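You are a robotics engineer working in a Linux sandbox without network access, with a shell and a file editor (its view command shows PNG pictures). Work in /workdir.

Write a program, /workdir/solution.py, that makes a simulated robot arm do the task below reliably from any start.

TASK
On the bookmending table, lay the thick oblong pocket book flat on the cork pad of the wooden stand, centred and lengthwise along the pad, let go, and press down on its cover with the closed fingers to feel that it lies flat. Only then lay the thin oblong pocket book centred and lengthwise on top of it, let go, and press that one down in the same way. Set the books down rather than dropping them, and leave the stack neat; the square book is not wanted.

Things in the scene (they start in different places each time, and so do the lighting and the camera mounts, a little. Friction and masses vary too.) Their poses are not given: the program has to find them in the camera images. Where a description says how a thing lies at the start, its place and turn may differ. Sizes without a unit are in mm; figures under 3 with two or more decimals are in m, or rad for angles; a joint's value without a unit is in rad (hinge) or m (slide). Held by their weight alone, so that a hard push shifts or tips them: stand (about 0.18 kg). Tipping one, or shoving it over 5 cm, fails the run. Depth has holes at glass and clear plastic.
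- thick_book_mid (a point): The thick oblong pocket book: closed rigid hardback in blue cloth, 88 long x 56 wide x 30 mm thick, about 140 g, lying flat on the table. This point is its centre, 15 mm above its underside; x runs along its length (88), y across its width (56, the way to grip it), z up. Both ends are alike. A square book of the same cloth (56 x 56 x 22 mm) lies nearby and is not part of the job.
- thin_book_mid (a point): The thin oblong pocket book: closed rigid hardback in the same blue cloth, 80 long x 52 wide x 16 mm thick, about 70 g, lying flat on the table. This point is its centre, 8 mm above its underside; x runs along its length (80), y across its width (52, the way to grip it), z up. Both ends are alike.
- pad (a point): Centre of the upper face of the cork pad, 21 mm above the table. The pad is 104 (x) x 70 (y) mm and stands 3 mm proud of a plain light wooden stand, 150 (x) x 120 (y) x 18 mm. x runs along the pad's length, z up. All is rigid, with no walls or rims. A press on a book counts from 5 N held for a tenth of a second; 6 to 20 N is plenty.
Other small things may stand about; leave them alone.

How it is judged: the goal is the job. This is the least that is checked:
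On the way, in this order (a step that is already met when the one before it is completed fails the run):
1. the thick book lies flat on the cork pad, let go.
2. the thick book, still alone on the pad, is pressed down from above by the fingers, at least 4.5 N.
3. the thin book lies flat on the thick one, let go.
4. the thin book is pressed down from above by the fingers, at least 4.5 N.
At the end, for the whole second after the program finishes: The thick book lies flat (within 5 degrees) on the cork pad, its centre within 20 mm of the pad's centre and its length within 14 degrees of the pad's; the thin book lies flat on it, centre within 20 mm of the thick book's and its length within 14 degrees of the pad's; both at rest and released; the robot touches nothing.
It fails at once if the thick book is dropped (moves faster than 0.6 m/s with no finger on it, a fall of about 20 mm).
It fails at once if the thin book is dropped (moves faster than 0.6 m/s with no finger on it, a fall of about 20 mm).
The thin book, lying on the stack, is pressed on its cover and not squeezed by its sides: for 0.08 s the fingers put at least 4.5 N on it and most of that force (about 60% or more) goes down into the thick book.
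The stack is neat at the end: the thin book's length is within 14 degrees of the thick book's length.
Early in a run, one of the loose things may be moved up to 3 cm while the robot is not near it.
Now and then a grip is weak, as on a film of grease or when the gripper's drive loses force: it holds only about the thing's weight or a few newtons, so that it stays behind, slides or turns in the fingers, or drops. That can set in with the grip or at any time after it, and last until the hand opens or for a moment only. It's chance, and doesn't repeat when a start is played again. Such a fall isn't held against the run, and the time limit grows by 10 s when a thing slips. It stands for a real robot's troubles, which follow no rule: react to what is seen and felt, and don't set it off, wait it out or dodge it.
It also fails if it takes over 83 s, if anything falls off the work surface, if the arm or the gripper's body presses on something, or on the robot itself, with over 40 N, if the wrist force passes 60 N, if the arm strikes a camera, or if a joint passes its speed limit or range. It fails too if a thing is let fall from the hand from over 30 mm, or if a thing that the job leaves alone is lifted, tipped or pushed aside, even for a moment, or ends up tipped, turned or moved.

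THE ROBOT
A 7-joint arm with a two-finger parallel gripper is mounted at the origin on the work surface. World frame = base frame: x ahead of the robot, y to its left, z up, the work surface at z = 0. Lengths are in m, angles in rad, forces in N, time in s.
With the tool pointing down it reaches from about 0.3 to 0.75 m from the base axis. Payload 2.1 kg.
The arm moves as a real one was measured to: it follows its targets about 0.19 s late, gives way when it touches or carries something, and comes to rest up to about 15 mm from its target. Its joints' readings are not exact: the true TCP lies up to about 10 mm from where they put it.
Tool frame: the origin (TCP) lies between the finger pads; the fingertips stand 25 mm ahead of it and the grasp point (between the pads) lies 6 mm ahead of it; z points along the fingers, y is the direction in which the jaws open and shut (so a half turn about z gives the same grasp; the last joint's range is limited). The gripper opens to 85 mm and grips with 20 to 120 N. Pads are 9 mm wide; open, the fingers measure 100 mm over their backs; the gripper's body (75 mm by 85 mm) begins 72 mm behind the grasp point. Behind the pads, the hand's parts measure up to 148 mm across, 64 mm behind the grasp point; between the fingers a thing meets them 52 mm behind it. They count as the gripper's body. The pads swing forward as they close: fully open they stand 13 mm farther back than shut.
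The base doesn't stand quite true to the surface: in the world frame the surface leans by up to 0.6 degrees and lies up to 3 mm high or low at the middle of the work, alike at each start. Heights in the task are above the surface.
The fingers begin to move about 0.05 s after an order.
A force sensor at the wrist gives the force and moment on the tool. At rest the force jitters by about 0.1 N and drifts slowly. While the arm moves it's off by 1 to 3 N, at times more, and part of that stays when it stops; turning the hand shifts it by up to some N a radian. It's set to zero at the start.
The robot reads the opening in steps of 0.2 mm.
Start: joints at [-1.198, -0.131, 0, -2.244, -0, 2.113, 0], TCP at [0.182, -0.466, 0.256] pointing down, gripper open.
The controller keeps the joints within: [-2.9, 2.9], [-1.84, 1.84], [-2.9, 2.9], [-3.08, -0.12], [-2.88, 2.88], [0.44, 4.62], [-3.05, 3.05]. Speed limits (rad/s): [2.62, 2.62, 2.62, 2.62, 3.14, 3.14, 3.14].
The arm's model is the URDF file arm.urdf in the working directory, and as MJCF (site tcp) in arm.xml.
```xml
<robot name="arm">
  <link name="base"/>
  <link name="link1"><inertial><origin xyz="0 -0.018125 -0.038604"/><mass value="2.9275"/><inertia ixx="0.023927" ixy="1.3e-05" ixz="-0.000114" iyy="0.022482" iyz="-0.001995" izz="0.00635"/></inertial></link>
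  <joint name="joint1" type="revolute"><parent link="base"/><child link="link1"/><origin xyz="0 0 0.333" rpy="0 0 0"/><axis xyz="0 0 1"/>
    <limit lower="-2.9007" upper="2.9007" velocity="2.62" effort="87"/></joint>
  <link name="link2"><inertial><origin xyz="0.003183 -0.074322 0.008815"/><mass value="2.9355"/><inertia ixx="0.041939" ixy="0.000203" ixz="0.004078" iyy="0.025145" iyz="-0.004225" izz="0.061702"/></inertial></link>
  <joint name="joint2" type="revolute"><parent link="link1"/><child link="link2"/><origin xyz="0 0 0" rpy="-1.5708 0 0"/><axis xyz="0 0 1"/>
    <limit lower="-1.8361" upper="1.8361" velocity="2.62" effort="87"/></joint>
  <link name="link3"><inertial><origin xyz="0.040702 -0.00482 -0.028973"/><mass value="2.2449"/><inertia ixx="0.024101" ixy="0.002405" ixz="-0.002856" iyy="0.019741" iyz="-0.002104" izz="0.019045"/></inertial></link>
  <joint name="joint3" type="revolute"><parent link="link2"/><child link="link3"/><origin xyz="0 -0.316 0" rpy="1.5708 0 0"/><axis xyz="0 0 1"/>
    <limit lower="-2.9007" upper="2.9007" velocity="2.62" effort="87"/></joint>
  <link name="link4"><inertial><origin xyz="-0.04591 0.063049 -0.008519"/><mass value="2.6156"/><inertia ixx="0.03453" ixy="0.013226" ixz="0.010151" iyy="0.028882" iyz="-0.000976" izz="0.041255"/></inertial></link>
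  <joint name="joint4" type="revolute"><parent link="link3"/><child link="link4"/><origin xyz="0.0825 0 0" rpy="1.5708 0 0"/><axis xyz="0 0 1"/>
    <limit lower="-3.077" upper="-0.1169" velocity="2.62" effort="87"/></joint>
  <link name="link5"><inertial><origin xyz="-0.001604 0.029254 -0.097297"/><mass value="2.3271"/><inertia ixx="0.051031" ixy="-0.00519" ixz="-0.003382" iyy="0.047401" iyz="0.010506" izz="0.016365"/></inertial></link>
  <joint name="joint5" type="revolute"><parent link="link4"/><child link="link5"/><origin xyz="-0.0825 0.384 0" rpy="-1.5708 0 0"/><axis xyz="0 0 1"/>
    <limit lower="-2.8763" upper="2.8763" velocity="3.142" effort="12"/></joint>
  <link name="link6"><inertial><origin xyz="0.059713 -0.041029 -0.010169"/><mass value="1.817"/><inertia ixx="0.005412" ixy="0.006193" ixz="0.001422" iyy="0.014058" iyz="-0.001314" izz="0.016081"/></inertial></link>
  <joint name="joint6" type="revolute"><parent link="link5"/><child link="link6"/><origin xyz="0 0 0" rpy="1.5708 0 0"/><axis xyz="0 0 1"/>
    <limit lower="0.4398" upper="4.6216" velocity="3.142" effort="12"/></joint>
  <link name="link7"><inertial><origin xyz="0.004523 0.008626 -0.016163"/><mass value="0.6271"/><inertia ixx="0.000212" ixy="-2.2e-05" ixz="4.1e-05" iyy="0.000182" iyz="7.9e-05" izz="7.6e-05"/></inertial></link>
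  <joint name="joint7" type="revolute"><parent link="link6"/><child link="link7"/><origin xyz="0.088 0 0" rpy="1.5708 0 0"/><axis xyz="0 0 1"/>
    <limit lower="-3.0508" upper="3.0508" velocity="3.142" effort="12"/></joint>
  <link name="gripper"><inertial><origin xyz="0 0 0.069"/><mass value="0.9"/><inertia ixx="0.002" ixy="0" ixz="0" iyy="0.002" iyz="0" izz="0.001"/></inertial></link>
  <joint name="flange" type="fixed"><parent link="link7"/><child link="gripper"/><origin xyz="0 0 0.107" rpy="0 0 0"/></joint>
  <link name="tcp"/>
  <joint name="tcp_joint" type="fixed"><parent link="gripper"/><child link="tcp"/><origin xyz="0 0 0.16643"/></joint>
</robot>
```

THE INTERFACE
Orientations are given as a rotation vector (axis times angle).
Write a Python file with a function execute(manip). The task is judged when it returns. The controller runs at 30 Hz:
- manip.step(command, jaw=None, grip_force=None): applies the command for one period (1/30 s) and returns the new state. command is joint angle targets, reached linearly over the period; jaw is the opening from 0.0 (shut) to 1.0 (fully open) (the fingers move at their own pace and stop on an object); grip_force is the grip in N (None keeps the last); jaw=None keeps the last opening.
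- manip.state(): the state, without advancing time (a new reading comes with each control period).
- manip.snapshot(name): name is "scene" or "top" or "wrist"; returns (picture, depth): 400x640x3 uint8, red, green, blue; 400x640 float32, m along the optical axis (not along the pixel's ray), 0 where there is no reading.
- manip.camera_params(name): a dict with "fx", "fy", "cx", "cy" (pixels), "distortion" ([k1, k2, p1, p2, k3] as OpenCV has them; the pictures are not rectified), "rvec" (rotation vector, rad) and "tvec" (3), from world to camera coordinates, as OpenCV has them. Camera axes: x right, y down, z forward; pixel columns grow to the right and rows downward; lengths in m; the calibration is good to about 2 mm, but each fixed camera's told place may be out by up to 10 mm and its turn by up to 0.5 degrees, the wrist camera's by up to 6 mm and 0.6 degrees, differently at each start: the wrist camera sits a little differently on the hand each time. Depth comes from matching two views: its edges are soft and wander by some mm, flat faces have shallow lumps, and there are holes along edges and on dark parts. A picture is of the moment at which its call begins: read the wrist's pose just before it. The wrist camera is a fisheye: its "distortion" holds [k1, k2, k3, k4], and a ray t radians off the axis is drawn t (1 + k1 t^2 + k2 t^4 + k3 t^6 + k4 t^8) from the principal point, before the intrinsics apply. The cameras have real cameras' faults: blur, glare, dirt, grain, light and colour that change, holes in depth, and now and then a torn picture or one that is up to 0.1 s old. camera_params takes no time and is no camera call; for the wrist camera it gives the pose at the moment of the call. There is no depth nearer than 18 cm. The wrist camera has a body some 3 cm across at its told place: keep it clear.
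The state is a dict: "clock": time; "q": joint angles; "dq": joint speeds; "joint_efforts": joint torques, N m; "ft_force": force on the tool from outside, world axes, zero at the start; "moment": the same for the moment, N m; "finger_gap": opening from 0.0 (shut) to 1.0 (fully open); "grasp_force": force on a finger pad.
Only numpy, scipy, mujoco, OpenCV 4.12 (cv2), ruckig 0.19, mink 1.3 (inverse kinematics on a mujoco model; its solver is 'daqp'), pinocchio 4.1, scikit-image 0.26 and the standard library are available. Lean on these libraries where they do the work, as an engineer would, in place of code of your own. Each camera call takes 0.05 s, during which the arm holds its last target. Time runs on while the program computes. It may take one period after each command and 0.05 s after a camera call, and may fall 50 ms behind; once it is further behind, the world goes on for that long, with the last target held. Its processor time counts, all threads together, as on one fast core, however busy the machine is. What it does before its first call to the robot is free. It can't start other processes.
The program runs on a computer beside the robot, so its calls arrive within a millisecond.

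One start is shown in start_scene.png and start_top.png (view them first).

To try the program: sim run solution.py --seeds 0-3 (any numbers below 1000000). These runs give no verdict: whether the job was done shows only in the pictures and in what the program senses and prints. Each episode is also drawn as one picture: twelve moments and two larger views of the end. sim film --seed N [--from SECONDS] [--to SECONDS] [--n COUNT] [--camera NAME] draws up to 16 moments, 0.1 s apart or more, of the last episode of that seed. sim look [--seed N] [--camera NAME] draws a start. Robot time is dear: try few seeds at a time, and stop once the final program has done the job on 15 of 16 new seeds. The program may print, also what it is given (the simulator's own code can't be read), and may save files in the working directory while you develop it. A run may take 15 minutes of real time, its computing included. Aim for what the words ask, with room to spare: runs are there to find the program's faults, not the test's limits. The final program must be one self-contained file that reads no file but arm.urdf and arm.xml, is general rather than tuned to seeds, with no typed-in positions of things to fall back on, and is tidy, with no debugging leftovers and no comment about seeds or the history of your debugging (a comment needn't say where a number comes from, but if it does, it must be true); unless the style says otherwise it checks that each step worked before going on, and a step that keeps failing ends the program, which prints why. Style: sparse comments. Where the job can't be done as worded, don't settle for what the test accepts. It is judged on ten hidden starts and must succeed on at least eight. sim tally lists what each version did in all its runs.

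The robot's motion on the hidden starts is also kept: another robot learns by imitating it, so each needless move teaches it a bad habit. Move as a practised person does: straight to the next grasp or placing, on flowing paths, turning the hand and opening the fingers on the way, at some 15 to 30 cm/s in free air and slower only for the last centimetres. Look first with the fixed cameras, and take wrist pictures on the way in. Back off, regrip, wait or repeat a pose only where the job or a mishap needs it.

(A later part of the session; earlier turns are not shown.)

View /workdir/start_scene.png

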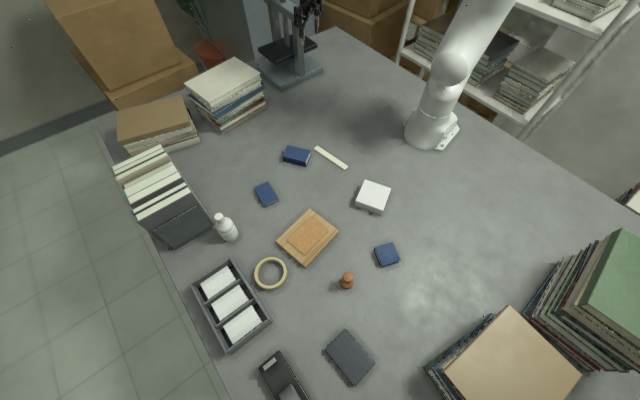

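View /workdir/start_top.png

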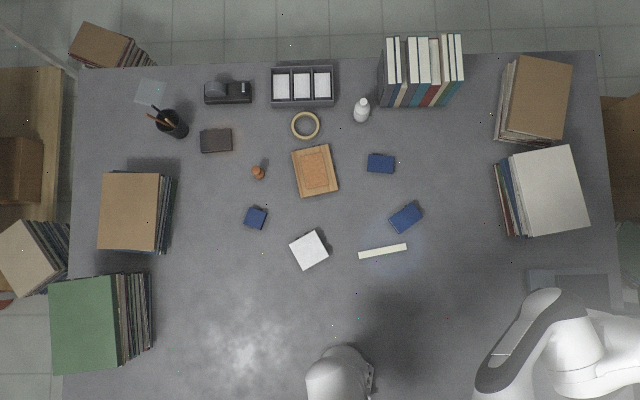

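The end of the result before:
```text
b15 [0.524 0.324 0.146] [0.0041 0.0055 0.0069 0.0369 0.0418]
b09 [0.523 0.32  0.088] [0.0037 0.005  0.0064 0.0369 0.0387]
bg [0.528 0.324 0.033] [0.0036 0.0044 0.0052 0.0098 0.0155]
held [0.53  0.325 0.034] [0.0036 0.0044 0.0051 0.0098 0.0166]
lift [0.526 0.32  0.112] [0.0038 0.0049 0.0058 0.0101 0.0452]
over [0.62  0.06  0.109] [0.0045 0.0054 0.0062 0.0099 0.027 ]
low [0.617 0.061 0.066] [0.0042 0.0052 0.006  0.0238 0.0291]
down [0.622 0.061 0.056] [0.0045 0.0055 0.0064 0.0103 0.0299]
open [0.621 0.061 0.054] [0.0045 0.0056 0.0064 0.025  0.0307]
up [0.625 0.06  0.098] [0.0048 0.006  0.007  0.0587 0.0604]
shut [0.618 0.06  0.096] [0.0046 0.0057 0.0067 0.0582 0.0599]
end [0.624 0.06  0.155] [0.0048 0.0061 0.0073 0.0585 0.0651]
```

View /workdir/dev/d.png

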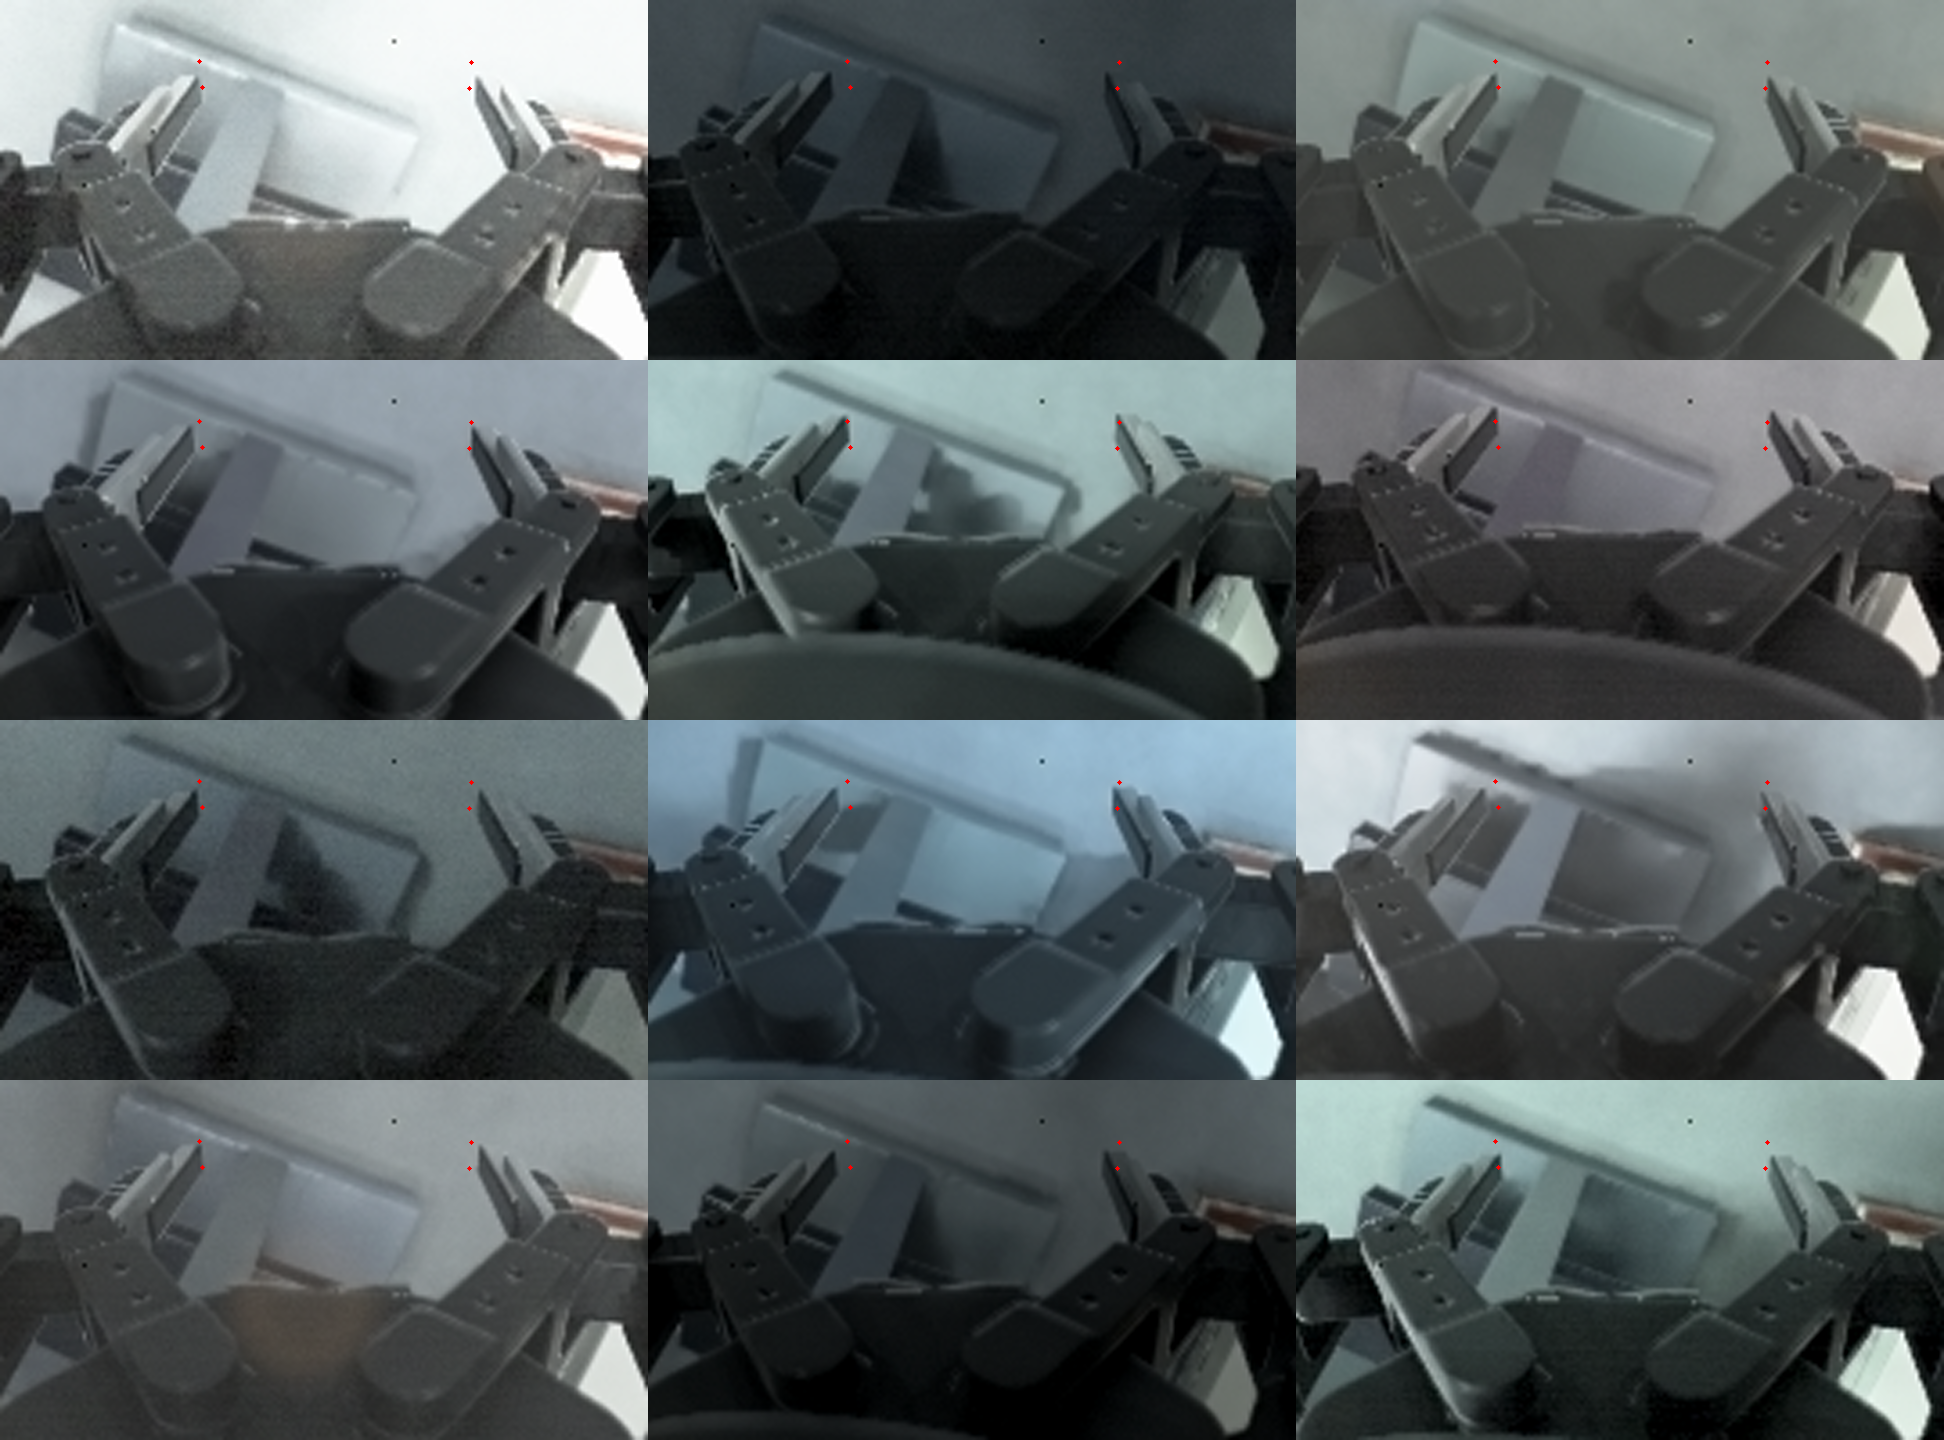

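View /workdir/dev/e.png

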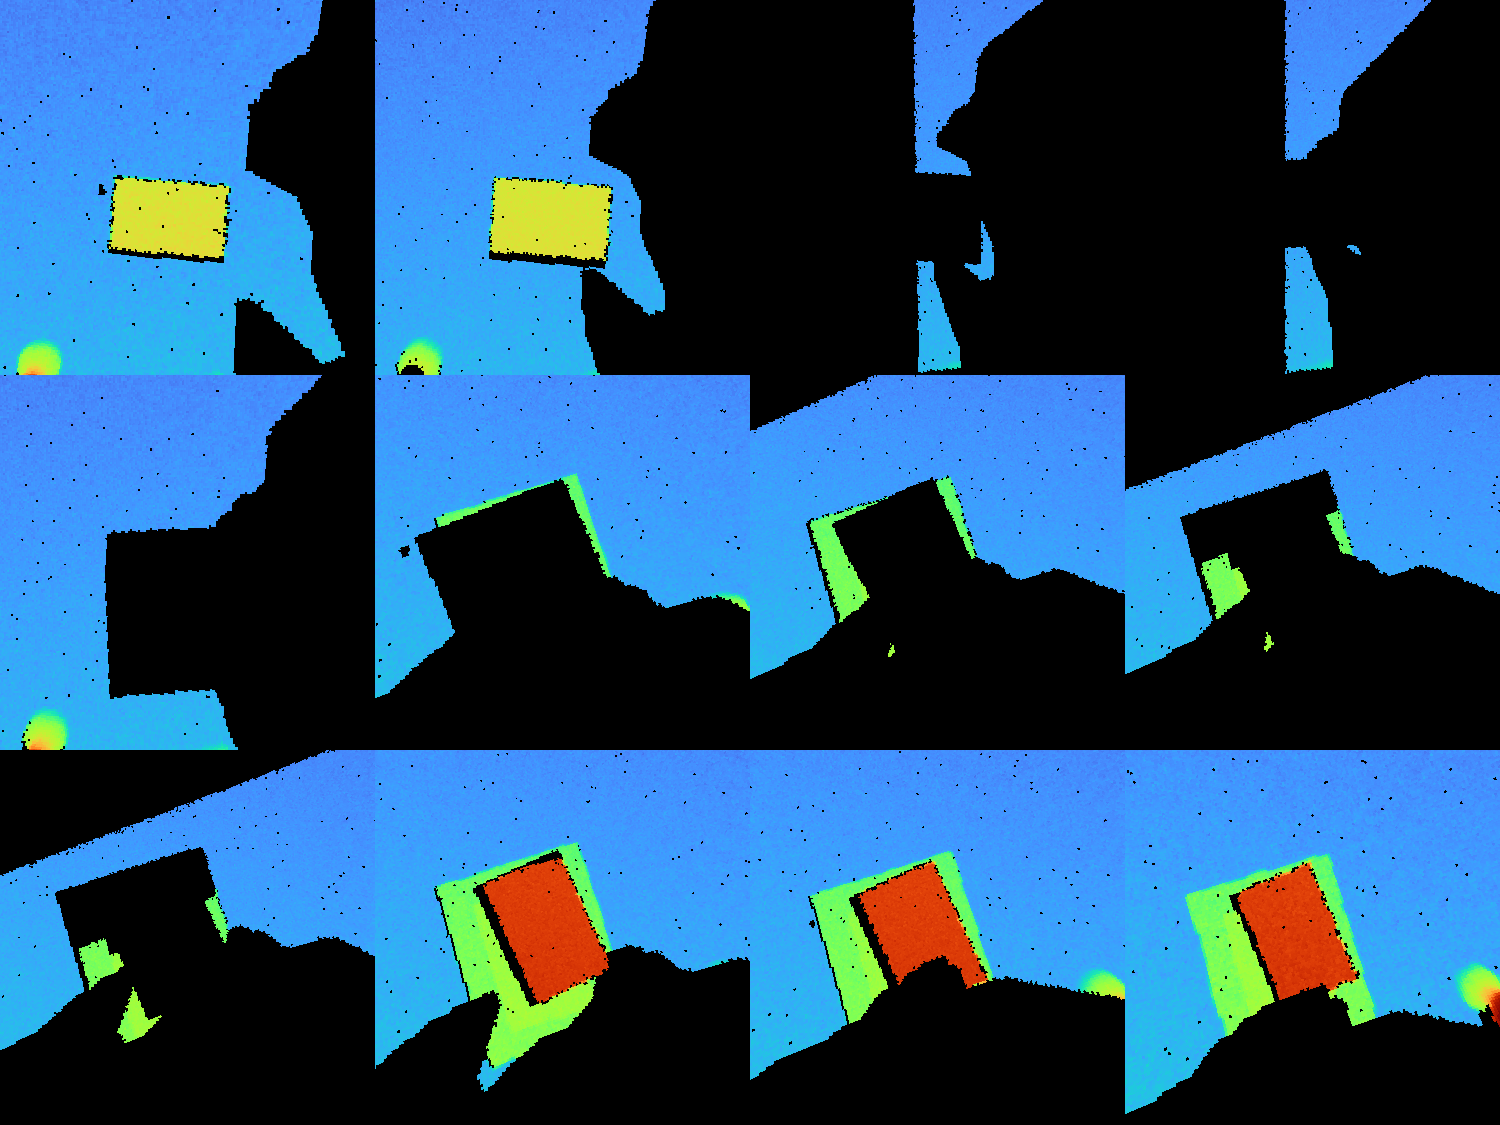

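```bash
cd /workdir; cat > solution.py <<'E'
"""Stack the thick and the thin pocket book on the cork pad, pressing each one down.

A pose is [x, y, z, yaw, tilt_x, tilt_y] of a z-up frame: at the TCP for the hand, in the middle
of the upper face for a thing.
"""
from dataclasses import dataclass
from itertools import permutations

import cv2
import mink
import mujoco
import numpy as np
import ruckig
from scipy.optimize import least_squares
from scipy.spatial.transform import Rotation
from scipy.special import expit

cv2.setNumThreads(1)

PERIOD = 1 / 30
LAG = 0.19
KP, KI = 1.2, 2.5
TRAVEL_SPEED, NEAR_SPEED, TOUCH_SPEED = 0.28, 0.09, 0.025
FULL_OPENING = 0.085
TIP_SHUT, TIP_ON_BOOK = 0.025, 0.021  # fingertips ahead of the TCP
GRIP_FORCE, PRESS_FORCE = 40.0, 10.0
PAD_HEIGHT = 0.003
BLUE, WOOD = 1, -1
ATTEMPTS = 4
FLIP = np.diag([1.0, -1.0, -1.0])
MODEL = mujoco.MjModel.from_xml_path("arm.xml")


class Failure(Exception):
    """The job cannot go on."""


class Mishap(Exception):
    """A step went wrong and may be tried again."""


@dataclass
class Thing:
    name: str
    length: float
    width: float
    height: float
    hue: int
    pose: np.ndarray = None
    level: float = None  # of the upper face above the table

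    @property
    def half(self):
        return np.array([self.length, self.width]) / 2


# ---------------------------------------------------------------- geometry

def matrix(pose):
    c, s = np.cos(pose[3]), np.sin(pose[3])
    frame = np.eye(4)
    tilt = cv2.Rodrigues(np.array([pose[4], pose[5], 0.0]))[0]
    frame[:3, :3] = tilt @ [[c, -s, 0], [s, c, 0], [0, 0, 1]]
    frame[:3, 3] = pose[:3]
    return frame


def tilt_towards(normal):
    axis = np.array([-normal[1], normal[0]])
    sine = np.linalg.norm(axis) + 1e-12
    return axis / sine * np.arctan2(sine, normal[2])


def pose_of(frame, near_yaw=0.0):
    tilt = tilt_towards(frame[:3, 2])
    along = cv2.Rodrigues(np.append(-tilt, 0.0))[0] @ frame[:3, 0]
    yaw = near_yaw + wrap(np.arctan2(along[1], along[0]) - near_yaw, 2 * np.pi)
    return np.r_[frame[:3, 3], yaw, tilt]


def wrap(angle, period=np.pi):
    return (angle + period / 2) % period - period / 2


def local(frame, points):
    return (points - frame[:3, 3]) @ frame[:3, :3]


def apart(a, b):
    return np.hypot(a[0] - b[0], a[1] - b[1])


def grid(frame, half, step):
    """Points on the frame's xy plane; columns run along its x."""
    nx, ny = np.ceil(np.asarray(half) / step).astype(int)
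    x, y = np.meshgrid(np.arange(-nx, nx + 1) * step, np.arange(-ny, ny + 1) * step)
    return frame[:3, 3] + x[..., None] * frame[:3, 0] + y[..., None] * frame[:3, 1]


def flat(x, y, z):
    return matrix([x, y, z, 0.0, 0.0, 0.0])


def rectangle(xy):
    """Centre, yaw, length and width of the least rectangle round the points."""
    centre, (a, b), angle = cv2.minAreaRect(xy.astype(np.float32))
    return np.array(centre), wrap(np.radians(angle) + (b > a) * np.pi / 2), max(a, b), min(a, b)


def blobs(mask, opening, least):
    kernel = cv2.getStructuringElement(cv2.MORPH_ELLIPSE, (opening, opening))
    opened = cv2.morphologyEx(mask.astype(np.uint8), cv2.MORPH_OPEN, kernel)
    count, labels, stats, _ = cv2.connectedComponentsWithStats(opened, connectivity=4)
    return [labels == i for i in range(1, count) if stats[i, cv2.CC_STAT_AREA] >= least]


# ---------------------------------------------------------------- seeing

class View:
    """One picture with depth, and the table's plane and hue in it round a given place."""

    def __init__(self, params, rgb, depth, hand, gap, around, reach):
        self.rgb, self.depth = cv2.GaussianBlur(rgb, (3, 3), 0.7), depth
        self.hand, self.gap = hand, gap
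        self.turn = Rotation.from_rotvec(params["rvec"]).as_matrix()
        self.eye = -self.turn.T @ params["tvec"]
        self.focal = np.array([params["fx"], params["fy"]])
        self.middle = np.array([params["cx"], params["cy"]])
        self.k = np.asarray(params["distortion"])
        self.fisheye = len(self.k) == 4
        self.plane, self.table_hue = None, 0.0
        self._find_table(grid(flat(*around[:2], 0.0), (reach, reach), reach / 25))

    def _find_table(self, points):
        hue, seen = self.sample(points)
        valid = np.isfinite(seen[..., 2])
        hue, seen = hue[valid], seen[valid]
        on = np.abs(seen[:, 2]) < 0.04
        if on.sum() < 150:
            return
        rows = np.c_[seen[:, :2], np.ones(len(seen))]
        plane = np.array([0.0, 0.0, np.percentile(seen[on, 2], 35)])
        for band in (0.008, 0.005, 0.004):
            on = np.abs(seen[:, 2] - rows @ plane) < band
            plane = np.linalg.lstsq(rows[on], seen[on, 2], rcond=None)[0]
        if on.sum() >= 150 and np.hypot(*plane[:2]) < 0.06:
            self.plane = plane
            self.table_hue = np.median(np.nan_to_num(hue[on]))

    def table(self, points):
        return points[..., :2] @ self.plane[:2] + self.plane[2]

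    def sample(self, points):
        """Blueness and surface point along the ray to each point, nan where unknown."""
        cam = (points - self.eye) @ self.turn.T
        radius, z, k = np.hypot(cam[..., 0], cam[..., 1]) + 1e-9, cam[..., 2], self.k
        if self.fisheye:
            angle = np.arctan2(radius, z)
            gain = angle * np.polyval([k[3], k[2], k[1], k[0], 1], angle ** 2) / radius
        else:
            gain = np.polyval([k[4], k[1], k[0], 1], (radius / z) ** 2) / z
        pixels = (cam[..., :2] * gain[..., None] * self.focal + self.middle).astype(np.float32)
        rgb = cv2.remap(self.rgb, pixels, None, cv2.INTER_LINEAR).astype(np.float32)
        depth = cv2.remap(self.depth, pixels, None, cv2.INTER_NEAREST)
        hue = np.log((rgb[..., 2] + 6) / (rgb[..., 0] + 6)) - self.table_hue
        hue[rgb.min(axis=-1) > 245] = np.nan
        scale = np.where(depth > 0, depth / z, np.nan)
        return hue, self.eye + (points - self.eye) * scale[..., None]

    def crossing(self, frame, points):
        """Where the rays to the points cross the frame's xy plane, in that frame."""
        eye, rays = local(frame, self.eye), (points - self.eye) @ frame[:3, :3]
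        return eye[:2] - rays[..., :2] * (eye[2] / rays[..., 2:])

    def behind_hand(self, points):
        x, y = np.moveaxis(self.crossing(self.hand, points), -1, 0)
        return (x > 0.026) | ((x > -0.014) & (np.abs(y) > self.gap / 2 - 0.009))


def tint(hue):
    """How far each sample has the thing's colour, from 0 to 1; nan if nothing stands out."""
    full = np.percentile(np.nan_to_num(hue), 97)
    if full < 0.12:
        return np.full(hue.shape, np.nan)
    return np.clip(2.5 * (hue / full - 0.5) + 0.5, 0, 1)


def fit_outline(view, points, member, frame, half, free):
    """Shift the frame by its free pose entries till the rectangle covers the member points."""
    edge = (np.abs(view.crossing(frame, points)) - half).max(axis=-1)
    used = np.isfinite(member) & (np.abs(edge) < 0.010)
    if used.sum() < 250:
        return None
    points, member = points[used], member[used]
    unit = np.array([1e-3, 1e-3, 1e-3, 0.02, 0.02, 0.02])

    def shifted(values):
        shift = np.zeros(6)
        shift[free] = values - 1
        return frame @ matrix(shift * unit)

    def misfit(values):
        inside = expit((half - np.abs(view.crossing(shifted(values), points))) / 0.0009)
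        return np.append(inside[:, 0] * inside[:, 1] - member, 0.02 * (values - 1))

    fit = least_squares(misfit, np.ones(len(free)), method="lm", xtol=1e-2, ftol=1e-3, max_nfev=60)
    pinned = (np.linalg.norm(fit.jac[:, :2], axis=0) > 0.9).all()
    return shifted(fit.x) if pinned and np.mean(np.abs(fit.fun) > 0.5) < 0.12 else None


def best_box(member, half, step):
    """Shift and turn, from the middle of the grid, of the rectangle that best covers the members."""
    votes = np.nan_to_num(2 * member - 1).astype(np.float32)
    rows, cols = votes.shape
    middle = np.array([cols - 1, rows - 1]) / 2
    inner = 2 * np.round(half / step).astype(int) + 1
    x, y = np.meshgrid(np.arange(cols) - middle[0], np.arange(rows) - middle[1])
    away = np.hypot(x, y)
    found = []
    for degrees in range(-30, 31, 6):
        turned = cv2.warpAffine(votes, cv2.getRotationMatrix2D(middle, degrees, 1), (cols, rows))
        box, wider = (cv2.boxFilter(turned, -1, size.tolist(), normalize=False,
                                    borderType=cv2.BORDER_CONSTANT) for size in (inner, inner + 8))
        score = 2 * box - wider - 2 * away - abs(degrees)
        at = np.unravel_index(np.argmax(score), score.shape)
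        found.append((score[at], np.radians(degrees), x[at] * step, y[at] * step))
    _, yaw, dx, dy = max(found)
    return matrix([0, 0, 0, yaw, 0, 0]) @ flat(dx, dy, 0.0)


def find_resting(view, thing, held=None):
    """Pose of a thing that rests within a few centimetres of where it is thought to be."""
    if view.plane is None:
        return None
    frame = matrix(thing.pose)
    frame[2, 3] = view.table(thing.pose) + thing.level
    step = 0.002
    points = grid(frame, thing.half + 0.065, step)
    hue, seen = view.sample(points)
    above = local(frame, seen)[..., 2]
    drop = min(thing.height / 2, 0.009)
    member = np.where(np.isnan(above), tint(thing.hue * hue), np.clip(1.5 + above * 1.2 / drop, 0, 1))
    hidden = view.behind_hand(points) | (above > 0.0055)
    if held is not None:
        book, in_hand = held
        outside = np.abs(view.crossing(view.hand @ in_hand, points)) - book.half
        hidden |= outside.max(axis=-1) < 0.004
    member[hidden] = np.nan
    frame = frame @ best_box(member, thing.half, step)
    frame = fit_outline(view, points, member, frame, thing.half, [0, 1, 3])
    return None if frame is None else pose_of(frame, thing.pose[3])


def find_held(view, book, in_hand):
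    """The book's frame in the hand's, allowing for its having slid or swung between the pads."""
    frame = view.hand @ in_hand
    points = grid(frame, book.half + 0.02, 0.0015)
    hue, seen = view.sample(points)
    member = tint(hue)
    member[local(frame, seen)[..., 2] < -0.024] = 0
    member[view.crossing(view.hand, points)[..., 0] > 0.016] = np.nan
    steady = fit_outline(view, points, member, frame, book.half, [0, 1, 3])
    start = frame if steady is None else steady
    slipped = fit_outline(view, points, member, start, book.half, [0, 1, 2, 3, 5])
    if slipped is not None:
        change = pose_of(np.linalg.inv(frame) @ slipped)
        if steady is None or abs(change[2]) > 0.009 or abs(change[5]) > 0.14:
            return np.linalg.inv(view.hand) @ slipped
    return None if steady is None else np.linalg.inv(view.hand) @ steady


def find_fallen(view, book, others):
    """Cost, pose and level of the blue face most like the book's cover, flat or leaning."""
    if view.plane is None:
        return None
    step = 0.0025
    points = grid(flat(*book.pose[:2], 0.03), (0.19, 0.19), step)
    hue, seen = view.sample(points)
    height = cv2.medianBlur(np.nan_to_num(seen[..., 2], nan=-1).astype(np.float32), 3)
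    slope = np.hypot(*np.gradient(height, step))
    even = slope < (1.1 if view.fisheye else 2.5)
    found = []
    for blob in blobs((tint(hue) > 0.4) & (height > -0.5) & even, 5, 120):
        cloud = seen[blob & np.isfinite(seen[..., 2])]
        normal = np.linalg.eigh(np.cov(cloud.T))[1][:, 0]
        tilt = tilt_towards(normal * np.sign(normal[2]))
        if np.linalg.norm(tilt) < 0.06 or not view.fisheye:
            tilt = np.zeros(2)
        face = matrix(np.r_[cloud.mean(axis=0), 0.0, tilt])
        centre, yaw, length, width = rectangle(view.crossing(face, points[blob]))
        pose = pose_of(face @ matrix([*centre, 0, yaw, 0, 0]))
        level = pose[2] - view.table(pose)
        if any(apart(pose, other.pose) < 0.06 and abs(level - other.level) < 0.004
               and not tilt.any() for other in others):
            continue
        short = np.abs(2 * book.half - 0.005 - (length, width)).sum()
        if level > book.height - 0.005:
            found.append((short + 0.1 * apart(pose, book.pose), short < 0.016, pose, level))
    return min(found, key=lambda f: f[0])[1:] if found else None


def survey_view(view, books, stand):
    """Cost and poses of the books and the stand in a fixed camera's picture; points that stick up."""
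    step = 0.003
    points = grid(flat(0.48, 0.0, 0.02), (0.30, 0.46), step)
    hue, seen = view.sample(points)
    hue = cv2.GaussianBlur(np.nan_to_num(hue), (0, 0), 1.0)
    rise = seen[..., 2] - view.table(seen)
    smooth = cv2.medianBlur(np.nan_to_num(rise).astype(np.float32), 5)
    bumps = (smooth > 0.012) & (smooth < 0.2) & (np.abs(rise - smooth) < 0.01)
    obstacles = np.c_[seen[bumps][:, :2], smooth[bumps]][::2]

    def measure(blob):
        core = cv2.erode(blob.astype(np.uint8), np.ones((5, 5))).astype(bool) & np.isfinite(rise)
        level = np.percentile(smooth[core], 60) if core.sum() > 20 else np.nan
        top = blob & ~(smooth < 0.55 * level) | blob & np.isnan(rise)
        xy = view.crossing(flat(0, 0, view.table(points[blob].mean(axis=0)) + np.nan_to_num(level, nan=0.02)), points[top])
        return (*rectangle(xy), level)

    def cost(thing, shape):
        errors = (np.array(shape[2:]) - (thing.length, thing.width, thing.height)) / (0.008, 0.008, 0.003)
        return np.nan_to_num(errors ** 2, nan=3.0).sum()

    blue = [measure(b) for b in blobs(hue > max(0.12, 0.4 * np.percentile(hue, 99.2)), 5, 150)]
    warm = -hue > max(0.1, -0.3 * np.percentile(hue, 1.5))
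    wood = [measure(b) for b in blobs(warm, 9, 700)]
    found = {}
    if len(blue) >= len(books):
        order = min(permutations(blue, len(books)), key=lambda o: sum(map(cost, books, o)))
        found.update({b.name: (cost(b, s), s) for b, s in zip(books, order)})
    if wood:
        found[stand.name] = min(((cost(stand, s), s) for s in wood), key=lambda f: f[0])
    return found, obstacles


# ---------------------------------------------------------------- moving

class Glide:
    """A jerk-limited path for some entries of the pose, which can be aimed anew at any time."""

    def __init__(self, start, accel):
        self.solver = ruckig.Ruckig(len(start))
        self.input = ruckig.InputParameter(len(start))
        self.input.max_acceleration = accel
        self.input.max_jerk = [6 * a for a in accel]
        self.input.synchronization = ruckig.Synchronization.Phase
        self.rest_at(start)

    def rest_at(self, position):
        self.position = np.array(position)
        self.velocity = self.acceleration = np.zeros(len(position))
        self.path, self.left = None, 0.0

    def aim(self, goal, speed, duration=None):
        self.input.current_position = self.position
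        self.input.current_velocity = self.velocity
        self.input.current_acceleration = self.acceleration
        self.input.target_position = goal
        self.input.max_velocity = speed
        self.input.minimum_duration = duration
        self.path = ruckig.Trajectory(len(goal))
        self.solver.calculate(self.input, self.path)
        self.left = self.path.duration

    def advance(self, dt):
        if self.path is not None:
            self.left = max(self.left - dt, 0.0)
            now = self.path.at_time(self.path.duration - self.left)
            self.position, self.velocity, self.acceleration = map(np.array, now)


class Arm:
    """Follows one path across and one up and down, with PI feedback against joint friction."""

    ACROSS = [0, 1, 3, 4, 5]

    def __init__(self, manip):
        self.manip = manip
        self.data = mujoco.MjData(MODEL)
        self.pose = np.zeros(6)
        self._read(manip.state())
        self.config = mink.Configuration(MODEL, self.state["q"])
        self.reach = mink.FrameTask("tcp", "site", 1.0, 0.5)
        self.posture = mink.PostureTask(MODEL, [1e-4, 1e-4, 2e-2, 1e-4, 1e-4, 1e-4, 1e-4])
        self.posture.set_target(self.state["q"])
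        self.limits = [mink.ConfigurationLimit(MODEL, min_distance_from_limits=0.05)]
        self.across = Glide(self.pose[self.ACROSS], [0.7, 0.7, 4.0, 2.0, 2.0])
        self.upright = Glide(self.pose[2:3], [0.8])
        self.history = [(self.clock, self.pose.copy())]
        self.integral, self.error = np.zeros(6), np.zeros(6)
        self.lean, self.touching = 0.0, False
        self.forces = [0.0]
        self.opening, self.grip, self.holding = FULL_OPENING, GRIP_FORCE, None

    def _read(self, state):
        self.state, self.clock = state, state["clock"]
        self.gap = state["finger_gap"] * FULL_OPENING
        self.data.qpos[:] = state["q"]
        mujoco.mj_kinematics(MODEL, self.data)
        self.frame = np.eye(4)
        self.frame[:3, :3] = self.data.site("tcp").xmat.reshape(3, 3) @ FLIP
        self.frame[:3, 3] = self.data.site("tcp").xpos
        self.pose = pose_of(self.frame, self.pose[3])

    @property
    def reference(self):
        return np.insert(self.across.position, 2, self.upright.position)

    def look(self, camera, around, reach=0.16):
        self._read(self.manip.state())
        params = self.manip.camera_params(camera)
        return View(params, *self.manip.snapshot(camera), self.frame, self.gap, around, reach)

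    def slide(self, goal, speed=TRAVEL_SPEED):
        way = np.abs(goal[:2] - self.across.position[:2]) + 1e-6
        speed *= way.max() / np.linalg.norm(way)
        self.across.aim(goal[self.ACROSS], [speed, speed, 1.4, 0.6, 0.6])

    def rise(self, z, speed=0.2, duration=None):
        self.touching = False
        self.upright.aim([z], [speed], duration)

    def brake(self):
        self.slide(self.reference + 0.25 * np.insert(self.across.velocity, 2, 0.0))

    def stop_at_contact(self):
        """Rest the path at the present height; what it was ahead by stays as lean."""
        self.lean += self.pose[2] - self.reference[2] - KP * self.error[2]
        self.upright.rest_at(self.pose[2:3])
        for _, past in self.history:
            past[2] = self.pose[2]
        self.touching = True

    def tick(self):
        self._read(self.manip.state())
        dt = np.clip(self.clock + PERIOD - self.history[-1][0], PERIOD, 0.09)
        self.across.advance(dt)
        self.upright.advance(dt)
        self.history = self.history[-12:] + [(self.clock + PERIOD, self.reference)]
        times, poses = zip(*self.history)
        due = [np.interp(self.clock - LAG, times, entry) for entry in np.transpose(poses)]
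        bound = np.array([0.012, 0.012, 0.012, 0.05, 0.05, 0.05])
        self.error = np.clip(due - self.pose, -bound, bound)
        if self.touching:
            self.error[2] = 0.0
        else:
            self.lean -= np.clip(self.lean, -0.003, 0.003)
        self.integral = np.clip(self.integral + KI * PERIOD * self.error, -1.5 * bound, 1.5 * bound)
        target = matrix(self.reference + KP * self.error + self.integral)
        target[2, 3] -= self.lean
        target[:3, :3] = target[:3, :3] @ FLIP
        self.reach.set_target(mink.SE3.from_matrix(target))
        for _ in range(2):
            move = mink.solve_ik(self.config, [self.reach, self.posture], 1.0, "daqp", 1e-6, limits=self.limits)
            self.config.integrate_inplace(move, 1.0)
        self._read(self.manip.step(self.config.q, self.opening / FULL_OPENING, self.grip))
        self.forces = self.forces[-8:] + [self.state["ft_force"][2]]
        if self.holding is not None and self.gap < self.holding.width - 0.012:
            name, self.holding = self.holding.name, None
            raise Mishap(f"the {name} slipped out of the fingers")

    def until(self, done, limit):
        end = self.clock + limit
        while not done():
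            if self.clock >= end:
                return False
            self.tick()
        return True

    def tare(self):
        return np.median(self.forces)

    def touch_down(self, expected):
        """Lower the hand till it meets something; gives the unloaded force, or None if nothing is met."""
        zero = self.tare()
        self.rise(expected - 0.015, NEAR_SPEED)
        if not self.until(lambda: self.reference[2] < expected + 0.014 or self.forces[-1] > zero + 7, 3.0):
            return None
        self.rise(expected - 0.015, TOUCH_SPEED)
        if not self.until(lambda: self.forces[-1] > zero + 3, 2.0):
            return None
        self.stop_at_contact()
        return zero

    def push(self, zero, force, hold):
        """Lean on what the hand touches; true once about that force has been held."""
        end, held = self.clock + 2.5, 0.0
        while held < hold and self.clock < end:
            felt = self.forces[-1] - zero
            self.lean = min(self.lean + np.clip(0.006 * (force - felt), -0.03, 0.04) * PERIOD, 0.035)
            held = held + PERIOD if felt > 0.75 * force else 0.0
            self.tick()
        return held >= hold


# ---------------------------------------------------------------- the job

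class Job:
    def __init__(self, manip):
        self.arm = Arm(manip)
        self.thick = Thing("thick book", 0.088, 0.056, 0.030, BLUE)
        self.thin = Thing("thin book", 0.080, 0.052, 0.016, BLUE)
        self.square = Thing("square book", 0.056, 0.056, 0.022, BLUE)
        self.stand = Thing("stand", 0.150, 0.120, 0.018, WOOD)
        self.books = [self.thick, self.thin, self.square]
        self.obstacles = None
        self.seat = flat(0.0, 0.0, PAD_HEIGHT)  # where the next book goes, in the stand's frame
        self.z_bias = 0.0  # height as felt, less height as the wrist camera sees it

    def run(self):
        self.survey()
        for book in (self.thick, self.thin):
            self.stack(book)
        self.withdraw()

    def survey(self):
        things = self.books + [self.stand]
        for _ in range(ATTEMPTS):
            views = [self.arm.look(camera, (0.48, 0.0), 0.3) for camera in ("top", "scene")]
            results = [survey_view(v, self.books, self.stand) for v in views if v.plane is not None]
            best = [min((found[t.name] for found, _ in results if t.name in found),
                        key=lambda f: f[0], default=(np.inf, None)) for t in things]
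            if max(cost for cost, _ in best) > 14:
                continue
            for thing, (_, (centre, yaw, *_)) in zip(things, best):
                thing.pose, thing.level = np.r_[centre, thing.height, yaw, 0, 0], thing.height
            if all(apart(a.pose, b.pose) > 0.04 for a, b in permutations(things, 2)):
                self.obstacles = np.vstack([obstacles for _, obstacles in results])
                return
        raise Failure("the fixed cameras do not show the three books and the stand")

    def stack(self, book):
        lost = False
        for attempt in range(ATTEMPTS):
            try:
                if lost:
                    self.recover(book)
                if not (lost and self.is_seated(book)):
                    self.lay(book, self.pick(book))
                self.press(book)
                return
            except Mishap as mishap:
                print(f"{mishap} (try {attempt + 1})")
                lost = True
        self.withdraw()
        raise Failure(f"could not stack the {book.name} in {ATTEMPTS} tries")

    def tallest(self, goal, radius):
        """Height of the tallest thing beside the last part of the way to the goal."""
        way = self.arm.pose[:2] - goal[:2]
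        length = np.linalg.norm(way) + 1e-9
        offset = self.obstacles[:, :2] - goal[:2]
        along = np.clip(offset @ way / length, 0, min(length, 0.35))
        beside = np.linalg.norm(offset - along[:, None] * way / length, axis=1) < radius
        heights = np.sort(self.obstacles[beside, 2])
        return min(heights[-4], 0.14) if len(heights) >= 4 else 0.0

    def travel(self, goal, thing, sight, hover, arc, hang):
        """Swing to `hover` above goal(), sighting the thing on the way in till two pictures agree.

        `hang` is how far fingers or book reach below the TCP.
        """
        arm = self.arm

        def safe():
            return self.tallest(goal(), 0.07) + hang + 0.025

        cruise = max(safe(), goal()[2] + hover + arc * min(apart(arm.pose, goal()) / 0.1, 1.0))
        climbing = cruise > arm.reference[2]
        if climbing:
            start = arm.reference[2]
            arm.rise(cruise)
            near = max(min(start + 0.02, cruise - 0.005), self.tallest(arm.pose, 0.09) + hang - 0.015)
            arm.until(lambda: arm.reference[2] > min(near, cruise - 0.005), 2.0)
        arm.slide(goal())
        if not climbing:
            arm.rise(cruise, duration=max(arm.across.left - 0.5, 0.1))

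        last, agreed, sinking = None, False, False
        next_look, end = 0.0, arm.clock + arm.across.left + 4.0
        while arm.clock < end:
            arm.tick()
            left = apart(arm.pose, goal())
            if not agreed and left < 0.09 and arm.clock >= next_look:
                pose = sight(arm.look("wrist", thing.pose))
                next_look = arm.clock + 0.3
                if pose is not None:
                    agreed = (last is not None and left < 0.035 and abs(pose[3] - last[3]) < 0.05
                              and np.linalg.norm(pose[:3] - last[:3]) < 0.004)
                    last = thing.pose = pose
                    arm.slide(goal())
                    sinking = False
            if not sinking and (left < 0.015 or (left < 0.07 and safe() < cruise - 0.008)):
                sinking = True
                arm.rise(goal()[2] + hover, 0.12)
            if agreed and left < 0.006 and abs(arm.pose[3] - goal()[3]) < 0.05:
                return
        raise Mishap(f"no steady sight of the {thing.name}")

    def choose_turns(self, book):
        """Of the two alike ends of the book and of the stand, take those that need the least turning."""
        def choices(thing):
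            bearing = np.arctan2(thing.pose[1], thing.pose[0])
            turns = bearing + wrap(thing.pose[3] - bearing) + np.pi * np.array([-1, 0, 1])
            return [yaw for yaw in turns if abs(yaw - bearing) < 2.5]

        now = self.arm.pose[3]
        book.pose[3], yaw = min(((a, b) for a in choices(book) for b in choices(self.stand)),
                                key=lambda t: abs(t[0] - now) + abs(t[1] - t[0]))
        if abs(yaw - self.stand.pose[3]) > np.pi / 2:
            self.seat[:2, 3] *= -1
        self.stand.pose[3] = yaw

    def pick(self, book):
        """Grip the book across its middle; gives its frame in the hand's."""
        arm = self.arm
        self.choose_turns(book)
        depth = book.height - (0.008 if book is self.thick else 0.004)

        def goal():
            lift = TIP_ON_BOOK - depth + self.z_bias
            return pose_of(matrix(book.pose) @ flat(0.0, 0.0, lift), book.pose[3])

        arm.opening, arm.grip = book.width + 0.022, GRIP_FORCE
        self.travel(goal, book, lambda view: find_resting(view, book), depth + 0.025, 0.035, TIP_SHUT)
        zero = arm.tare()
        arm.rise(goal()[2], NEAR_SPEED + 0.02)
        arm.until(lambda: arm.pose[2] < goal()[2] + 0.003 or arm.forces[-1] > zero + 7, 2.0)
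        if arm.forces[-1] > zero + 7:
            arm.stop_at_contact()
        if arm.pose[2] > goal()[2] + 0.008:
            raise Mishap(f"the fingers did not get down beside the {book.name}")
        arm.opening = 0.0
        arm.until(lambda: arm.state["grasp_force"] > 0.6 * GRIP_FORCE, 0.7)
        if abs(arm.gap - book.width) > 0.008 or arm.state["grasp_force"] < 0.3 * GRIP_FORCE:
            raise Mishap(f"no firm grip on the {book.name}")
        arm.holding = book
        in_hand = np.linalg.inv(arm.frame) @ matrix(book.pose)
        in_hand[1, 3] = 0.0
        return in_hand

    def seated(self, book):
        return matrix(self.stand.pose) @ self.seat @ flat(0.0, 0.0, book.height)

    def is_seated(self, book):
        off = pose_of(np.linalg.inv(self.seated(book)) @ matrix(book.pose))
        return (np.hypot(*off[:2]) < 0.008 and abs(off[2]) < 0.006 and abs(wrap(off[3])) < 0.1
                and np.hypot(*off[4:]) < 0.06)

    def lay(self, book, in_hand):
        """Carry the book over, set it down and let go."""
        arm = self.arm

        def goal():
            return pose_of(self.seated(book) @ np.linalg.inv(in_hand), self.stand.pose[3])

        def sight(view):
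            nonlocal in_hand
            if book is self.thick or apart(arm.pose, goal()) > 0.04:
                found = find_held(view, book, in_hand)
                in_hand = in_hand if found is None else found
            return find_resting(view, self.stand, (book, in_hand))

        try:
            self.travel(goal, self.stand, sight, 0.018, 0.012, book.height - in_hand[2, 3])
            zero = arm.touch_down(goal()[2])
        except Mishap:
            book.pose = pose_of(arm.frame @ in_hand, book.pose[3])
            raise
        book.pose = pose_of(arm.frame @ in_hand, goal()[3])
        if zero is None:
            raise Mishap(f"the {book.name} met nothing on the way down")
        if arm.pose[2] > goal()[2] + 0.005:
            arm.grip = 20.0  # it has shifted in the fingers: an easy grip lets it settle flat
            arm.push(zero, PRESS_FORCE, 0.2)
        self.let_go(book)
        book.pose[2], book.pose[4:] = self.seated(book)[2, 3], 0.0
        book.level = self.stand.height + self.seat[2, 3] + book.height

    def let_go(self, book):
        arm = self.arm
        arm.holding, arm.opening, arm.touching = None, book.width + 0.016, False
        if not arm.until(lambda: arm.gap > book.width + 0.008, 1.5):
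            raise Failure("the fingers do not open")

    def press(self, book):
        """Hop up, shutting the fingers and checking how the book lies, and press on its middle."""
        arm = self.arm
        cover = book.pose[2] + self.z_bias + TIP_SHUT
        arm.rise(cover + 0.018)
        arm.until(lambda: arm.pose[2] > cover + 0.002, 2.0)
        arm.opening, arm.grip = 0.0, GRIP_FORCE
        arm.slide(np.r_[book.pose[:3], arm.reference[3], 0.0, 0.0])
        arm.until(lambda: arm.pose[2] > cover + 0.014, 1.0)
        for _ in range(3):
            pose = find_resting(arm.look("wrist", book.pose), book)
            if pose is not None:
                book.pose[[0, 1, 3]] = pose[[0, 1, 3]]
                if self.is_seated(book):
                    break
            arm.tick()
        else:
            raise Mishap(f"the {book.name} is not seen centred and lengthwise")
        arm.slide(np.r_[book.pose[:3], arm.reference[3], 0.0, 0.0])
        arm.until(lambda: arm.gap < 0.03, 1.0)
        zero = arm.touch_down(cover)
        if zero is None:
            raise Mishap(f"the fingers did not meet the {book.name}")
        first = arm.pose[2]
        if not arm.push(zero, PRESS_FORCE, 0.3):
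            raise Mishap(f"the {book.name} did not bear the press")
        if abs(arm.pose[2] - cover) > 0.008 or first - arm.pose[2] > 0.004:
            raise Mishap(f"the {book.name} does not feel flat")
        print(f"{book.name} laid and pressed with {arm.forces[-1] - zero:.1f} N")
        self.z_bias += arm.pose[2] - cover
        arm.stop_at_contact()
        seat = pose_of(np.linalg.inv(matrix(self.stand.pose)) @ matrix(book.pose))
        self.seat = matrix([*seat[:2], self.seat[2, 3] + book.height, wrap(seat[3]), 0.0, 0.0])

    def recover(self, book):
        """Open the hand, rise and find how the book lies now."""
        arm = self.arm
        arm.brake()
        if arm.holding is not None:
            if arm.touch_down(book.height + TIP_ON_BOOK) is None:
                raise Failure(f"nothing to set the {book.name} down on")
            self.let_go(book)
        if arm.gap > book.width - 0.012:
            self.let_go(book)
        others = [other for other in self.books if other is not book]
        height = max(arm.pose[2], 0.14)
        arm.rise(height)
        arm.until(lambda: arm.pose[2] > height - 0.03, 2.0)
        arm.opening = book.width + 0.022
        for _ in range(ATTEMPTS):
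            arm.slide(np.r_[book.pose[:3], arm.reference[3], 0.0, 0.0])
            arm.until(lambda: apart(arm.pose, book.pose) < 0.01 and arm.pose[2] > height - 0.01, 3.0)
            for camera in ("wrist", "top", "scene"):
                found = find_fallen(arm.look(camera, book.pose, 0.2), book, others)
                if found is not None:
                    whole, book.pose, book.level = found
                    if whole and camera == "wrist":
                        return
                    break
            arm.tick()
        raise Failure(f"the {book.name} is not to be seen lying on a cover")

    def withdraw(self):
        arm = self.arm
        height = arm.pose[2] + 0.06
        arm.rise(height)
        arm.until(lambda: arm.pose[2] > height - 0.005, 2.0)


def execute(manip):
    try:
        Job(manip).run()
    except Failure as failure:
        print(f"stopped: {failure}")
E
cat > dev/sv.py <<'E'
import sys,pickle,time;sys.path.insert(0,'.')
from solution import *
np.set_printoptions(precision=3,suppress=True,linewidth=200)
B=[Thing("thick", 0.088, 0.056, 0.030, BLUE),Thing("thin", 0.080, 0.052, 0.016, BLUE),Thing("sq", 0.056, 0.056, 0.022, BLUE)];S=Thing("stand", 0.150, 0.120, 0.018, WOOD)
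for s in range(12):
    D=pickle.load(open(f'dev/s{s}.pkl','rb'))
    for n in('top','scene'):
      for k in (0,):
        t=time.process_time();v=View(*D[n][k],None,0,(.48,0),.3);f,o=survey_view(v,B,S);t=time.process_time()-t
        print(s,n[:3],'%.0fms'%(t*1e3),len(o),' | '.join('%s %.1f %.0f,%.0f %.0f° %.0fx%.0fx%.0f'%(k,c,*(x[0]*1e3),np.degrees(x[1]),*(np.array(x[2:])*1e3)) for k,(c,x) in f.items()))
E
python3 dev/sv.py
```

```text
0 top 19ms 2516 thick 0.2 411,-227 -45° 88x52x30 | thin 2.4 554,255 -90° 69x48x17 | sq 0.1 627,-313 80° 58x56x22 | stand 0.5 536,72 -20° 152x123x20
0 sce 15ms 2862 thick 0.1 397,-234 -45° 90x54x31 | thin 0.1 543,251 -84° 79x54x16 | sq 0.2 616,-318 -14° 58x54x22 | stand 1.3 522,72 -19° 150x128x20
1 top 14ms 2515 thick 0.2 525,321 86° 89x58x29 | thin 0.4 638,-180 81° 81x56x17 | sq 0.7 474,-268 18° 61x57x20 | stand 0.6 617,59 20° 155x122x19
1 sce 14ms 2609 thick 0.0 539,308 86° 88x57x30 | thin 0.1 652,-188 78° 80x51x15 | sq 0.1 487,-278 16° 58x55x21 | stand 0.2 632,54 18° 150x121x19
2 top 14ms 2445 thick 0.2 488,-309 -17° 89x59x29 | thin 0.4 663,-278 -54° 80x49x18 | sq 0.1 481,327 6° 58x55x21 | stand 0.9 618,-46 -17° 154x126x19
2 sce 14ms 2804 thick 0.1 477,-303 -18° 90x55x30 | thin 0.5 653,-271 -55° 82x56x15 | sq 0.2 471,332 7° 59x55x22 | stand 2.1 607,-35 -17° 150x130x20
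3 top 14ms 2576 thick 0.1 393,-270 -39° 88x58x30 | thin 0.1 592,342 53° 81x50x16 | sq 0.2 646,-302 50° 59x56x21 | stand 0.4 543,66 -10° 153x121x20
3 sce 14ms 2870 thick 2.9 400,-260 -38° 87x69x29 | thin 0.0 592,351 53° 80x52x16 | sq 0.2 648,-292 -36° 57x53x22 | stand 0.1 544,77 -11° 150x121x19
4 top 14ms 2510 thick 0.6 622,-236 34° 87x62x30 | thin 0.4 463,-329 27° 77x55x15 | sq 0.3 476,272 45° 59x55x23 | stand 0.5 499,50 -12° 153x122x20
4 sce 14ms 2763 thick 0.9 628,-232 34° 90x64x30 | thin 0.0 471,-329 27° 80x54x16 | sq 0.0 476,273 49° 57x55x22 | stand 0.4 502,52 -11° 154x122x19
5 top 14ms 2536 thick 0.2 490,-313 -90° 89x57x31 | thin 0.4 336,365 -49° 84x54x16 | sq 0.1 607,-271 30° 57x54x23 | stand 0.2 635,32 -5° 152x123x19
5 sce 15ms 2776 thick 0.3 500,-314 86° 85x58x29 | thin 0.1 338,361 -45° 82x53x16 | sq 0.1 618,-272 27° 57x54x22 | stand 0.8 642,34 -9° 150x125x20
6 top 15ms 2604 thick 0.7 507,-307 18° 90x61x28 | thin 0.6 625,-150 -72° 78x58x15 | sq 0.2 460,262 -85° 58x54x22 | stand 0.5 570,60 -6° 151x122x20
6 sce 14ms 2842 thick 3.1 517,-295 21° 88x70x31 | thin 0.2 637,-143 -68° 81x55x17 | sq 0.0 470,270 -76° 55x55x22 | stand 0.4 584,68 -4° 151x123x20
7 top 15ms 2726 thick 0.6 630,-225 58° 90x62x29 | thin 0.0 425,-260 9° 81x53x16 | sq 0.2 482,284 0° 54x54x22 | stand 1.2 559,41 -10° 158x121x20
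7 sce 15ms 2966 thick 0.2 625,-218 55° 86x59x31 | thin 1.1 423,-249 0° 78x60x16 | sq 0.0 481,296 8° 56x56x21 | stand 0.3 557,50 -11° 151x120x19
8 top 14ms 2521 thick 0.3 477,-166 51° 88x60x29 | thin 0.7 552,-315 82° 81x53x14 | sq 0.4 467,308 -90° 57x54x20 | stand 0.6 504,42 11° 154x122x20
8 sce 14ms 2913 thick 0.1 486,-164 50° 85x57x30 | thin 0.1 561,-311 -90° 81x54x16 | sq 0.2 475,312 -90° 54x54x22 | stand 0.4 514,49 12° 151x123x19
9 top 14ms 2304 thick 0.0 552,216 -15° 87x56x30 | thin 0.2 453,-255 76° 83x55x16 | sq 0.1 603,-232 24° 58x57x22 | stand 0.8 642,-58 12° 153x123x20
9 sce 16ms 2714 thick 0.2 537,220 -13° 88x60x30 | thin 0.1 438,-253 70° 80x52x17 | sq 0.2 593,-231 23° 57x55x23 | stand 0.6 630,-56 11° 151x124x19
10 top 14ms 2470 thick 0.1 354,-262 -10° 87x58x30 | thin 0.3 630,-295 31° 82x49x15 | sq 0.0 425,245 -61° 57x55x22 | stand 0.1 484,-94 -15° 151x121x19
10 sce 14ms 2923 thick 0.1 358,-257 -9° 90x56x30 | thin 0.1 632,-289 37° 83x53x16 | sq 0.1 425,251 32° 58x55x21 | stand 1.3 487,-84 -15° 155x126x20
11 top 15ms 2529 thick 0.4 491,-373 -36° 88x60x31 | thin 0.3 314,398 49° 78x52x15 | sq 0.4 431,-244 -72° 60x57x21 | stand 2.2 504,45 -19° 142x122x21
11 sce 14ms 2949 thick 8.5 505,-371 -36° 89x79x30 | thin 0.7 323,393 45° 83x58x15 | sq 0.1 440,-249 -72° 58x57x22 | stand 0.7 505,43 -20° 152x124x20
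```

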